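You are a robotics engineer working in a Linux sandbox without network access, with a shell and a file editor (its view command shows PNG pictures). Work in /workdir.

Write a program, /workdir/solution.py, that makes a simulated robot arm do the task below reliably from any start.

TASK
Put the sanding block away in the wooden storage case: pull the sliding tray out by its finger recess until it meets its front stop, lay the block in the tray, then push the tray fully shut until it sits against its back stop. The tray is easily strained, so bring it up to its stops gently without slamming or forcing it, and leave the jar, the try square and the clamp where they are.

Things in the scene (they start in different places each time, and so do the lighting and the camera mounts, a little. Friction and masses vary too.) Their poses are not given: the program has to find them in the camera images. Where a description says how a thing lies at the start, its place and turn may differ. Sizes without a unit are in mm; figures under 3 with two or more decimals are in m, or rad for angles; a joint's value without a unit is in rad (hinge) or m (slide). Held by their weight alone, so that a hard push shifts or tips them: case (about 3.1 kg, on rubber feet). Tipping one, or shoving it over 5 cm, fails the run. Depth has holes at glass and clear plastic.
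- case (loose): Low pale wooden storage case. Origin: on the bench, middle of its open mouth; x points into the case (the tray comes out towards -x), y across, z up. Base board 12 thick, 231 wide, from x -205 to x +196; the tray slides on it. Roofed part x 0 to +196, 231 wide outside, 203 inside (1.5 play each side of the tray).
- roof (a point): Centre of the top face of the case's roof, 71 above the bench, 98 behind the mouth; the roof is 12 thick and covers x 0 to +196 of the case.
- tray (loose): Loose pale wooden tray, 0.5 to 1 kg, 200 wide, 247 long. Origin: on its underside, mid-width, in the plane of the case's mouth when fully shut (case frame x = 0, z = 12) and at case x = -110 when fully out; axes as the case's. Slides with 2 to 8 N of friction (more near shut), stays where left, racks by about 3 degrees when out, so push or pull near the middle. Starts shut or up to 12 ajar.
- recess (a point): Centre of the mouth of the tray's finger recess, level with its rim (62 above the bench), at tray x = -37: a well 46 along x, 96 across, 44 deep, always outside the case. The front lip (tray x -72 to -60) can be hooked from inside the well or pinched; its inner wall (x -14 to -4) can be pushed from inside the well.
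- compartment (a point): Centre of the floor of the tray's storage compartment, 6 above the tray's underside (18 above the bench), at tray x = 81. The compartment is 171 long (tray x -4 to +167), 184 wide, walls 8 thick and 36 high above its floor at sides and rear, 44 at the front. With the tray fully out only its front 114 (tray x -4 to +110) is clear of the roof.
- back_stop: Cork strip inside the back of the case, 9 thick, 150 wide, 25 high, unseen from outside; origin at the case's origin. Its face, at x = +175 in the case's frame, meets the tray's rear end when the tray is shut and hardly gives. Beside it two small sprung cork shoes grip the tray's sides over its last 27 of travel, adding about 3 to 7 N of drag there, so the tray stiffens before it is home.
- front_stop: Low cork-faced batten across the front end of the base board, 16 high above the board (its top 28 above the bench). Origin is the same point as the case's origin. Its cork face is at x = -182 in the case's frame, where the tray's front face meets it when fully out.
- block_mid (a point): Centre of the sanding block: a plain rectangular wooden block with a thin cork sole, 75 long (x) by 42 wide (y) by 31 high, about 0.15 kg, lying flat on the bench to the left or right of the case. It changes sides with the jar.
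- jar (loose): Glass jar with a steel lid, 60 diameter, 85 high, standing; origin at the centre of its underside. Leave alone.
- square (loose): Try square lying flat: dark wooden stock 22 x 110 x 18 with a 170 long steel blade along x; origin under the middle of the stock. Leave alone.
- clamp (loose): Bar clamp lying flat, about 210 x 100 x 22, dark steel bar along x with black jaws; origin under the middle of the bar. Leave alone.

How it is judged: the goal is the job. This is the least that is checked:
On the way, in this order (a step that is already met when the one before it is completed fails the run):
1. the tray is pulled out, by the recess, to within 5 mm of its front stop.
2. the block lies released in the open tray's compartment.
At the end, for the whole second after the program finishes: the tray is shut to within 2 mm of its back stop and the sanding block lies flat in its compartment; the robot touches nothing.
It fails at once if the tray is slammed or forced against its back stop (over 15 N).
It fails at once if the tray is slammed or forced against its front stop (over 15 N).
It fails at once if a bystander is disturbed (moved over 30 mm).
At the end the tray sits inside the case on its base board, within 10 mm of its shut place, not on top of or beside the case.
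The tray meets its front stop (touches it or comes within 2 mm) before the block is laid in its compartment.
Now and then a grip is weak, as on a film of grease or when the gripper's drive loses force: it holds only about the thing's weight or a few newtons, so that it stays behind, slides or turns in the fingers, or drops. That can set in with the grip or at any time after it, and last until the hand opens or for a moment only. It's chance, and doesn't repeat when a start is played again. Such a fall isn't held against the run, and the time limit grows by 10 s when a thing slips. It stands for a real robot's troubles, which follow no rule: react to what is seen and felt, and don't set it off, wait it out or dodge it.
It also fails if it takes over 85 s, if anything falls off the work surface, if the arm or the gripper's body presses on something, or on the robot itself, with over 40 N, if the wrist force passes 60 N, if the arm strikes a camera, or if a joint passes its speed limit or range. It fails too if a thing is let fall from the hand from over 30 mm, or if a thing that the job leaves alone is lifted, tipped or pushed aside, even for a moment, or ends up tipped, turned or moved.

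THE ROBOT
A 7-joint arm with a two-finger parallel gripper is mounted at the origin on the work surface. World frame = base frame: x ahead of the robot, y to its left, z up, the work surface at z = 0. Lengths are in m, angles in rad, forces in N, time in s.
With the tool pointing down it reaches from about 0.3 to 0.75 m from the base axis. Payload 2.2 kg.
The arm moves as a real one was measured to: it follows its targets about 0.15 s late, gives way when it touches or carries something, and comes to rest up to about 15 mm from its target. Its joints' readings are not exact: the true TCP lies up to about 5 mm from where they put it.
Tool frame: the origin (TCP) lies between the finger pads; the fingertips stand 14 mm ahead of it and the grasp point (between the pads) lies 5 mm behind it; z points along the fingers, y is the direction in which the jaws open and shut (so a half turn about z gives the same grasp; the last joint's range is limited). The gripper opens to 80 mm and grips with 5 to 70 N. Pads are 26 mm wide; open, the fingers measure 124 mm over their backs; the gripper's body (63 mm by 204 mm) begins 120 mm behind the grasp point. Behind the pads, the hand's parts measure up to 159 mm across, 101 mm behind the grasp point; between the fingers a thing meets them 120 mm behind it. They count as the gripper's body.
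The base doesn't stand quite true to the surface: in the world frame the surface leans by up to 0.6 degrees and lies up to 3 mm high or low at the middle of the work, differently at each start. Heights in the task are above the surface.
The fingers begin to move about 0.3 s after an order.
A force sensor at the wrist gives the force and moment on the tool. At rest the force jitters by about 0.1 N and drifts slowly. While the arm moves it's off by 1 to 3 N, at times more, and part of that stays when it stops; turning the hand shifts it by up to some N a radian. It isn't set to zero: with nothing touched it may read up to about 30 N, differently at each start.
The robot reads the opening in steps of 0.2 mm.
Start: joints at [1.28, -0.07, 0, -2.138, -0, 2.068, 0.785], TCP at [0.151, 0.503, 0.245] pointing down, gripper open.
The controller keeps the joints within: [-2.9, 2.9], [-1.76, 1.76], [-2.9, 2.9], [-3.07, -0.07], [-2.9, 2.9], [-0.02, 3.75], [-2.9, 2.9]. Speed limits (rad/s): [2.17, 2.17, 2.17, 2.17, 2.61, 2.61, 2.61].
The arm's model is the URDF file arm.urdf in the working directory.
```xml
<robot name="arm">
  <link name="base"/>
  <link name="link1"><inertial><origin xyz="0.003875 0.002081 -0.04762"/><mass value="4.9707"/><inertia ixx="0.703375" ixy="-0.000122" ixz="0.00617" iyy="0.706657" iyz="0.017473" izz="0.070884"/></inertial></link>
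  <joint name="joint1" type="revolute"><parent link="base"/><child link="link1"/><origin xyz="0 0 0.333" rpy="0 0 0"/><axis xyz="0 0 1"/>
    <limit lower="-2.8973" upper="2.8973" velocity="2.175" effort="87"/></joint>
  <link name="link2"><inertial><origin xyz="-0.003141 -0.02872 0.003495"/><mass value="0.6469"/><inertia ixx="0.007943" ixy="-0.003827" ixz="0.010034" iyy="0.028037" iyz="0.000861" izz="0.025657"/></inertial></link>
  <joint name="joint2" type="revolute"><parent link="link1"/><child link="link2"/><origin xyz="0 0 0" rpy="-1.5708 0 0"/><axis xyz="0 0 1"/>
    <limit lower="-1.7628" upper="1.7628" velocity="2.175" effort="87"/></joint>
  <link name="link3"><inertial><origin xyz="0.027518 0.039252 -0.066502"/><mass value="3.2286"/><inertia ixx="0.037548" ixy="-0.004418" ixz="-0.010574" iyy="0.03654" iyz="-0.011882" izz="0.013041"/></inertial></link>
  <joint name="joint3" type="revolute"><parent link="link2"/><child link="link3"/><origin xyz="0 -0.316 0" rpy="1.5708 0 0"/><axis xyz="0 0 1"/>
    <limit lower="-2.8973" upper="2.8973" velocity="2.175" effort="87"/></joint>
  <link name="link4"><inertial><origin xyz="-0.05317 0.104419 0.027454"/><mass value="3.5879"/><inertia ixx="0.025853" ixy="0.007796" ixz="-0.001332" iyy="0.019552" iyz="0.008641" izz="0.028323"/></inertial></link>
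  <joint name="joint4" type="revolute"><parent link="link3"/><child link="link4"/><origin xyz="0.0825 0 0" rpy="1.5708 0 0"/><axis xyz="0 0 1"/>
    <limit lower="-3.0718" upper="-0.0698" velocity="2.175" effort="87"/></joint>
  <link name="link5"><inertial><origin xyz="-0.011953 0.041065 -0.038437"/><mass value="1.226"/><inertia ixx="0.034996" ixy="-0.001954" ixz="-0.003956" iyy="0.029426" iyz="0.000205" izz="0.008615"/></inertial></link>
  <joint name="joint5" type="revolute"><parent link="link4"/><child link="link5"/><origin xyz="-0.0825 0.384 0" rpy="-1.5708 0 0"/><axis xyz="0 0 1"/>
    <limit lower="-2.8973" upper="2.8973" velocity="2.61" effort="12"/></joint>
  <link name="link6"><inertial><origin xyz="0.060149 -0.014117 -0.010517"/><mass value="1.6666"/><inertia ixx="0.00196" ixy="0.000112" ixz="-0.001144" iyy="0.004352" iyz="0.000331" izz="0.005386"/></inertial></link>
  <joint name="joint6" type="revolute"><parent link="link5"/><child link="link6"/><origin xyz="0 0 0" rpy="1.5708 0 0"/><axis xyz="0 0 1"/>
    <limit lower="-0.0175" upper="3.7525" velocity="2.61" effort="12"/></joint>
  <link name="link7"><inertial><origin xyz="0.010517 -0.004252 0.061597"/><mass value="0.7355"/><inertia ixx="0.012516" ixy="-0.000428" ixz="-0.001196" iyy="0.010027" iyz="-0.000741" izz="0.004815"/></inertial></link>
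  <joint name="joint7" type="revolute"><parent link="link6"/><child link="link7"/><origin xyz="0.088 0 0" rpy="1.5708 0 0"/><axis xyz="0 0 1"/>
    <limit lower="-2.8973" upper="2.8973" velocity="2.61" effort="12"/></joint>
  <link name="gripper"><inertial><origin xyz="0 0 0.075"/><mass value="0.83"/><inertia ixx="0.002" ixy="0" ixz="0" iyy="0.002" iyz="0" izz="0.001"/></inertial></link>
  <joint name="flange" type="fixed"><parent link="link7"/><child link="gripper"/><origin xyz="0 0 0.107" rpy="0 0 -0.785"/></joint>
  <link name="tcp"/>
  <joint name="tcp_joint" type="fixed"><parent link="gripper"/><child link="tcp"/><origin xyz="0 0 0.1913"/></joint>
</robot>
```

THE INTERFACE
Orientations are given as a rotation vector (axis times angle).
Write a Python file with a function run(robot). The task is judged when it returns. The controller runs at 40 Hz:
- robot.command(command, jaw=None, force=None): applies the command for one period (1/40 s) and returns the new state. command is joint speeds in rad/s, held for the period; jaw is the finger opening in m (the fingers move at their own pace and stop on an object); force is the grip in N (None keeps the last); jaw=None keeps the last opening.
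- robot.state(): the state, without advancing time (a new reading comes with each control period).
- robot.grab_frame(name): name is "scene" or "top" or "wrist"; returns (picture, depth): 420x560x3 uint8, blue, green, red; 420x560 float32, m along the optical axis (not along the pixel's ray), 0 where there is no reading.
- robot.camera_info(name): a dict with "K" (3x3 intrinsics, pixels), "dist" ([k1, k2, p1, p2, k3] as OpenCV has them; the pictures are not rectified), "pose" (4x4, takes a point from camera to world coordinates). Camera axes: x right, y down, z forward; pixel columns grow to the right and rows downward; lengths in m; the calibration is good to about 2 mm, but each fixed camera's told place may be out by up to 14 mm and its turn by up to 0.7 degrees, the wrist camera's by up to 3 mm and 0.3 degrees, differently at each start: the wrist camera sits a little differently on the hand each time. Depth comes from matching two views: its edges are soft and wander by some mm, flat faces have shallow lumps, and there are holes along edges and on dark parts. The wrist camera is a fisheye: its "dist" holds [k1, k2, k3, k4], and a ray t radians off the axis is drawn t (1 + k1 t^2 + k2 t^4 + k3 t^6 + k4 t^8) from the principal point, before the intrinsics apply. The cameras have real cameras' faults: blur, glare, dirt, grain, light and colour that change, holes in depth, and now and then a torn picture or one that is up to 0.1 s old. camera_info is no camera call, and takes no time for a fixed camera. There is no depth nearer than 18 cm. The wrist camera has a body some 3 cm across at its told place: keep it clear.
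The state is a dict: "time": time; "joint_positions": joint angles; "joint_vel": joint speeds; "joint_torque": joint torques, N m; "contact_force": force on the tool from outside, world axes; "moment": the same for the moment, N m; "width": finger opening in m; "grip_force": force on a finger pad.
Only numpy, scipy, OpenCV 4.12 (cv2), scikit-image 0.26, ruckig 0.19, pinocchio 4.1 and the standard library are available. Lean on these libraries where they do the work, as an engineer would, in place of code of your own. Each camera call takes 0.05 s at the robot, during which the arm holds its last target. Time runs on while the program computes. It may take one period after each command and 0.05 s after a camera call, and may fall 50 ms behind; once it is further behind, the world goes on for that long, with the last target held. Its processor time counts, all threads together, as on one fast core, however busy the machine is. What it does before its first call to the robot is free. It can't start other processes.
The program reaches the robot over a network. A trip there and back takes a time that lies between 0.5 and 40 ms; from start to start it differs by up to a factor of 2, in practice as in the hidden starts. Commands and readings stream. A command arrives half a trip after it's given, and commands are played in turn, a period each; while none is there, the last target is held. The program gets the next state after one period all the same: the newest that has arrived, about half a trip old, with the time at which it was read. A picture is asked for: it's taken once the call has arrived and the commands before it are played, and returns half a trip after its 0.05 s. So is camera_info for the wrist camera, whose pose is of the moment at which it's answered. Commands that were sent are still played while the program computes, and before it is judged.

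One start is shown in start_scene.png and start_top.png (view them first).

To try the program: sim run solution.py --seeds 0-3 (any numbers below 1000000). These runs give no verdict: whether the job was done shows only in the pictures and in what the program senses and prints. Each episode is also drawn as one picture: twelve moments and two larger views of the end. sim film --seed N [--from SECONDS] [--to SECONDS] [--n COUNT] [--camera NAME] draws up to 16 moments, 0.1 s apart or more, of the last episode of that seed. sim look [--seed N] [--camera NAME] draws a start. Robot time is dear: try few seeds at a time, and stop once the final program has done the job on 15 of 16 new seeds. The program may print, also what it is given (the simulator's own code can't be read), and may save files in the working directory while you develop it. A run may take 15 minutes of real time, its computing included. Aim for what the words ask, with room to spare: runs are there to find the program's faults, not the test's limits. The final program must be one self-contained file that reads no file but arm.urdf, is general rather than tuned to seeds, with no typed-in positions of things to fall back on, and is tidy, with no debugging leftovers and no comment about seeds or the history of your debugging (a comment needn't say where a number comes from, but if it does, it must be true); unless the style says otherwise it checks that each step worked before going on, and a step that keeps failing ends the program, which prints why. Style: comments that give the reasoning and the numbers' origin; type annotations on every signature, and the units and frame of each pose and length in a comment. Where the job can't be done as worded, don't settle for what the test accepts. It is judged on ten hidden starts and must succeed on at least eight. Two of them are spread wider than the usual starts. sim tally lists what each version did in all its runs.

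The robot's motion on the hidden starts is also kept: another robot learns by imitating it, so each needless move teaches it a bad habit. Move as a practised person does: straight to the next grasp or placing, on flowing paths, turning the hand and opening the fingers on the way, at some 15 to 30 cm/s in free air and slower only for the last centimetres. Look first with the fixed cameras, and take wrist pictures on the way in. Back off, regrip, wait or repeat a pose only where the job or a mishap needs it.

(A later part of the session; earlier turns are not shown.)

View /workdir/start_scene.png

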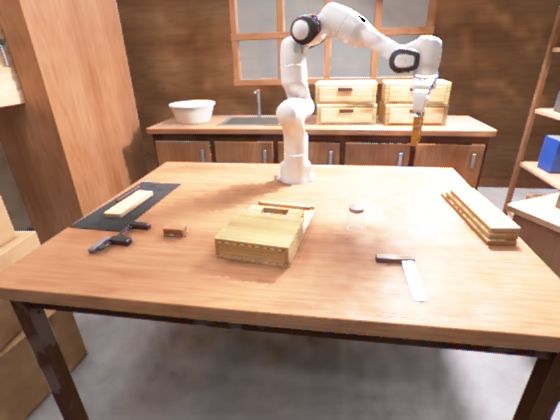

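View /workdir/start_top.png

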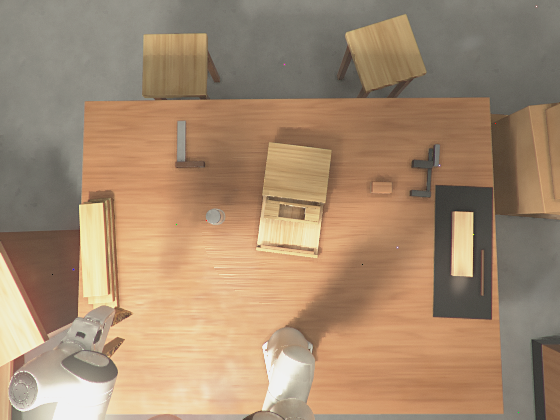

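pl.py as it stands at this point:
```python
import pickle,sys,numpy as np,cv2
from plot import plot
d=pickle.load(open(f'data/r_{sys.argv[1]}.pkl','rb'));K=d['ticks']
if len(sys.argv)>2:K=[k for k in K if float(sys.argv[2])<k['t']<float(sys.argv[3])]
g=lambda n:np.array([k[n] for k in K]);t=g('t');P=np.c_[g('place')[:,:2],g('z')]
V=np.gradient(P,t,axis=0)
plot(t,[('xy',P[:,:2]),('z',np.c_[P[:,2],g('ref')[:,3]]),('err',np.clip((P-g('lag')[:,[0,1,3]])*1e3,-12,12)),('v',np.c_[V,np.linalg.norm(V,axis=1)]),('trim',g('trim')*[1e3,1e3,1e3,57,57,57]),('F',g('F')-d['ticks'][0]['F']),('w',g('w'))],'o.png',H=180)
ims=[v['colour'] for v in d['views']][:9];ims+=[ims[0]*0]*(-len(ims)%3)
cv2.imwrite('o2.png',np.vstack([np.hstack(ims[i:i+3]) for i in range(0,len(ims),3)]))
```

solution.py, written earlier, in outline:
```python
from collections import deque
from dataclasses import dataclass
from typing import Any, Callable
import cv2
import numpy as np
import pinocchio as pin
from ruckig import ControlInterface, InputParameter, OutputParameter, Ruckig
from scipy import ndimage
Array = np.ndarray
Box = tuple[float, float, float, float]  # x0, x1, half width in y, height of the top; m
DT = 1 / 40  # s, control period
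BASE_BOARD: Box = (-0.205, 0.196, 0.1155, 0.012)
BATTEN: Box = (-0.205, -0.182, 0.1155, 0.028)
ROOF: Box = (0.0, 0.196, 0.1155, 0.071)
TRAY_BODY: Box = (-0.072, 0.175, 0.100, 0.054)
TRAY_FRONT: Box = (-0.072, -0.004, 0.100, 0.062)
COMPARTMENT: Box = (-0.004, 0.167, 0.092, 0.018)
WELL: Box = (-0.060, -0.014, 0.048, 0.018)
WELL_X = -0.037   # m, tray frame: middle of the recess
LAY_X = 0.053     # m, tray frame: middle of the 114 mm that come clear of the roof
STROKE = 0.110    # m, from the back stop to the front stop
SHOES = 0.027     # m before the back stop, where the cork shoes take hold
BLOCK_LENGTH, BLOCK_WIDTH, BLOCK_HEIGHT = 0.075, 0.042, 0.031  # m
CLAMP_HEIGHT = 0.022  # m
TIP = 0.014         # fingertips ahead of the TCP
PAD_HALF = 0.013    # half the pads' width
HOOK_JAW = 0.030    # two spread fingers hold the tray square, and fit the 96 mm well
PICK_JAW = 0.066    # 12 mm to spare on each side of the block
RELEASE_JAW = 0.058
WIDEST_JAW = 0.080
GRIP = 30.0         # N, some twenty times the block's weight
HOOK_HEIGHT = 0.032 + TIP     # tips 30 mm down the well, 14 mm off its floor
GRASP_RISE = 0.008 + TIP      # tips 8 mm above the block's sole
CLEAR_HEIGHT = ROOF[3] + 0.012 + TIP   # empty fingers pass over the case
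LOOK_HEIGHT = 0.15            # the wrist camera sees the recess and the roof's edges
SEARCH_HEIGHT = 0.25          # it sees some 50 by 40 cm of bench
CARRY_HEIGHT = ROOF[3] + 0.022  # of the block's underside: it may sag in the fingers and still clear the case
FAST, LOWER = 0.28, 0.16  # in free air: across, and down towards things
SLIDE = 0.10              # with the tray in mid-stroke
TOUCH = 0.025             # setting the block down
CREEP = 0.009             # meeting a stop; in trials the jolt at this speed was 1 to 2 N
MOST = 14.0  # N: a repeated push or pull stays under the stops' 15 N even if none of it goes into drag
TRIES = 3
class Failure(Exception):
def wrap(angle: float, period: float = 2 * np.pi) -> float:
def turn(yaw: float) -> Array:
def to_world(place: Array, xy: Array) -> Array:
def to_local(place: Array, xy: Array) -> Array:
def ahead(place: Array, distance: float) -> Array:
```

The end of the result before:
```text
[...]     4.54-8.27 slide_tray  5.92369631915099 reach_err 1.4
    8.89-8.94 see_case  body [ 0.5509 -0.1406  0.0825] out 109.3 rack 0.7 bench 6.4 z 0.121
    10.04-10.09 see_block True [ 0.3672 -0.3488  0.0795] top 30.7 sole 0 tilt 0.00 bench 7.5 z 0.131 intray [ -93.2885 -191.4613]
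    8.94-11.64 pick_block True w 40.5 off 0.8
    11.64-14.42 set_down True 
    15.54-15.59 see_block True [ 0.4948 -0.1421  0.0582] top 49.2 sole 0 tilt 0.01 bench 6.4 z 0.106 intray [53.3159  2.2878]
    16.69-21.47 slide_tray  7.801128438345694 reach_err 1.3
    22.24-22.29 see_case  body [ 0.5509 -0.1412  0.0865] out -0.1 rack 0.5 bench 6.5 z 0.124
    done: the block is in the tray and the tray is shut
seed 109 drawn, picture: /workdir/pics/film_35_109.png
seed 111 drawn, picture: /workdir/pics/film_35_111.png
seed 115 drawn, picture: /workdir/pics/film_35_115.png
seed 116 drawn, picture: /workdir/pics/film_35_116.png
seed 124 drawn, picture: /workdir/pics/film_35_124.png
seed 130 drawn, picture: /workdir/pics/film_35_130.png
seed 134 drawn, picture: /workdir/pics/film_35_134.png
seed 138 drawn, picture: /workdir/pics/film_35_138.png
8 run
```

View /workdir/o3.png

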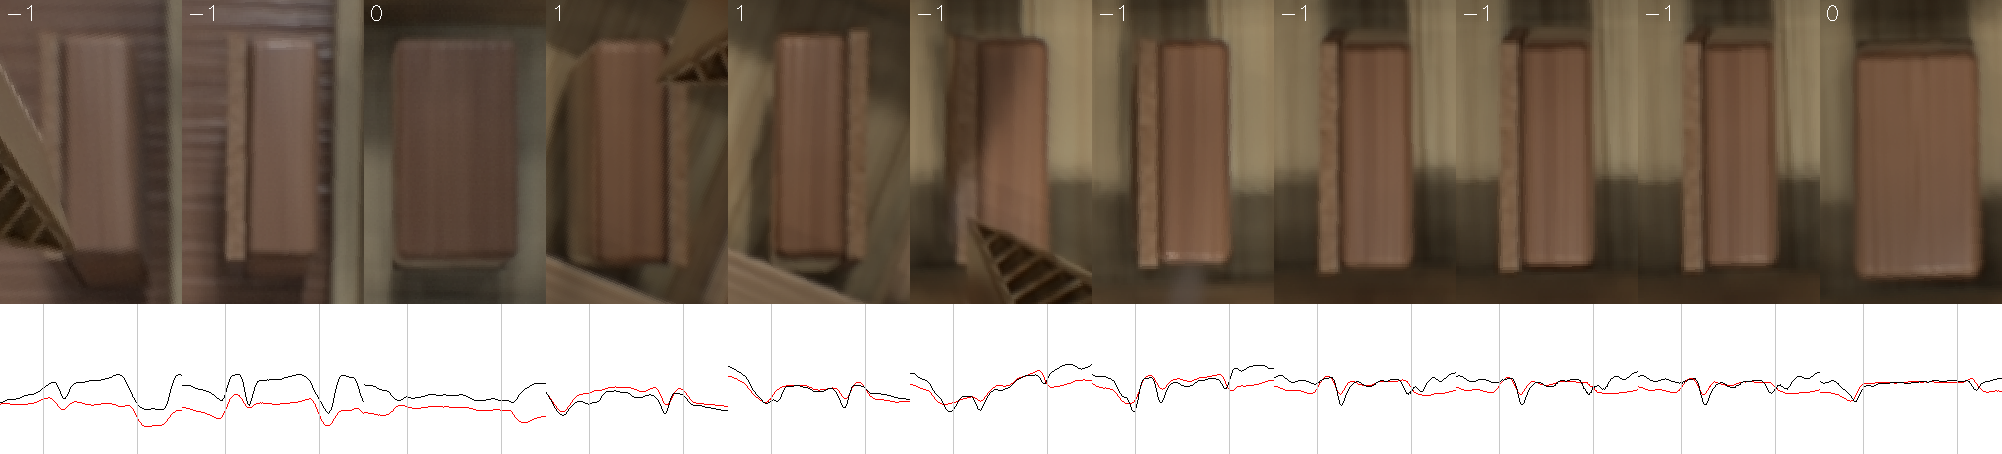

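```bash
cd /workdir; cat > c3.py <<'E'
import pickle,cv2,numpy as np,sys
from solution import *
np.set_printoptions(precision=1,suppress=True,linewidth=150)
rows=[]
for n,seed in (('2294830551',109),('2294932802',115),('2294732322',124),('2327894919',130),('2328589089',138)):
    d=pickle.load(open(f'data/r_{n}.pkl','rb'));c=Case(**[e for e in d['ev'] if e[0]=='see_case'][1][4])
    v=d['views'][2];V=View((v['colour'],v['depth']),v['lens'],v['pose'],.001);b=measure_block(V,c,v['pose'][:2,3],.18)
    g=to_world(b.place,lattice(-.08,.08,-.08,.08,.0005));im=V.colour[V._project(g,.022)[:2]].copy()
    e=[e for e in d['ev'] if e[0]=='pick_block'][0];k0=[k for k in d['ticks'] if k['t']<=e[2]][-1]
    K=[k for k in d['ticks'] if e[2]-1.5<k['t']<e[2]+1 and k['z']<k0['z']+.025]
    for k in K:
        for s in (-1,1):
            p=to_local(b.place,to_world(k['place'],np.array([[-.013,s*k['w']/2],[.013,s*k['w']/2],[.013,s*(k['w']/2+.008)],[-.013,s*(k['w']/2+.008)]])))
            cv2.polylines(im,[((p[:,::-1]+.08)/.0005).astype(np.int32)],True,(0,255,0) if k['t']<e[2] else (0,0,255))
    K=[k for k in K if k['t']>e[2]];r=k0['place'][:2]/np.linalg.norm(k0['place'][:2])
    print(seed,'rise',np.array([k['z']-k0['z'] for k in K])[-9:]*1e3,'radial',np.array([(k['place'][:2]-k0['place'][:2])@r for k in K])[-9:]*1e3,'trim',k0['trim'][:3]*1e3,K[-1]['trim'][:3]*1e3)
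    f=cv2.imread(f'pics/film_35_{seed}.png')[675:,600:];f=cv2.resize(f,(560,420),interpolation=cv2.INTER_AREA);s=cv2.imread(f'lk/{seed}.png')
    cr=lambda a:cv2.resize(a[125:255,340:470],(320,320),interpolation=cv2.INTER_CUBIC)
    G=lambda a:cv2.normalize(cv2.cvtColor(cr(a),cv2.COLOR_BGR2GRAY),None,0,255,cv2.NORM_MINMAX)
    rows.append(np.vstack([im[:320,:320],np.dstack([G(f),G(f),G(s)])]))
cv2.imwrite('o.png',np.hstack(rows))
E
python3 c3.py; cp o.png o3.png; python3 pl.py 2327894919 9 19
```

View /workdir/o3.png

View /workdir/o.png

```text
109 rise [ 0.9  1.8  3.4  5.6  8.3 11.5 15.4 19.7 24.4] radial [0.8 1.4 2.2 3.2 4.2 5.  5.7 6.2 6.6] trim [ 2.7  0.3 -0. ] [4.  0.5 2.9]
115 rise [ 0.8  1.7  3.   5.   7.4 10.4 13.9 18.  22.5] radial [1.1 1.8 2.9 4.  5.  5.9 6.5 7.  7.3] trim [2.2 0.3 0.2] [3.1 1.1 2.2]
124 rise [ 1.2  2.3  3.8  5.8  8.5 11.6 15.3 19.4 24. ] radial [1.6 2.6 3.8 5.1 6.2 7.1 7.9 8.4 8.6] trim [4.3 1.3 0.2] [5.1 1.8 3.1]
130 rise [ 0.5  1.2  2.3  4.   6.3  9.1 12.5 16.4 20.7] radial [0.8 1.4 2.3 3.4 4.6 5.7 6.6 7.2 7.6] trim [ 3.   0.2 -0. ] [3.6 0.3 2.8]
138 rise [ 1.   1.9  3.4  5.5  8.3 11.6 15.5 20.  24.8] radial [0.9 1.4 1.8 2.3 2.7 3.  3.3 3.5 3.6] trim [ 2.1 -0.   1.2] [1.6 0.9 2.3]
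```

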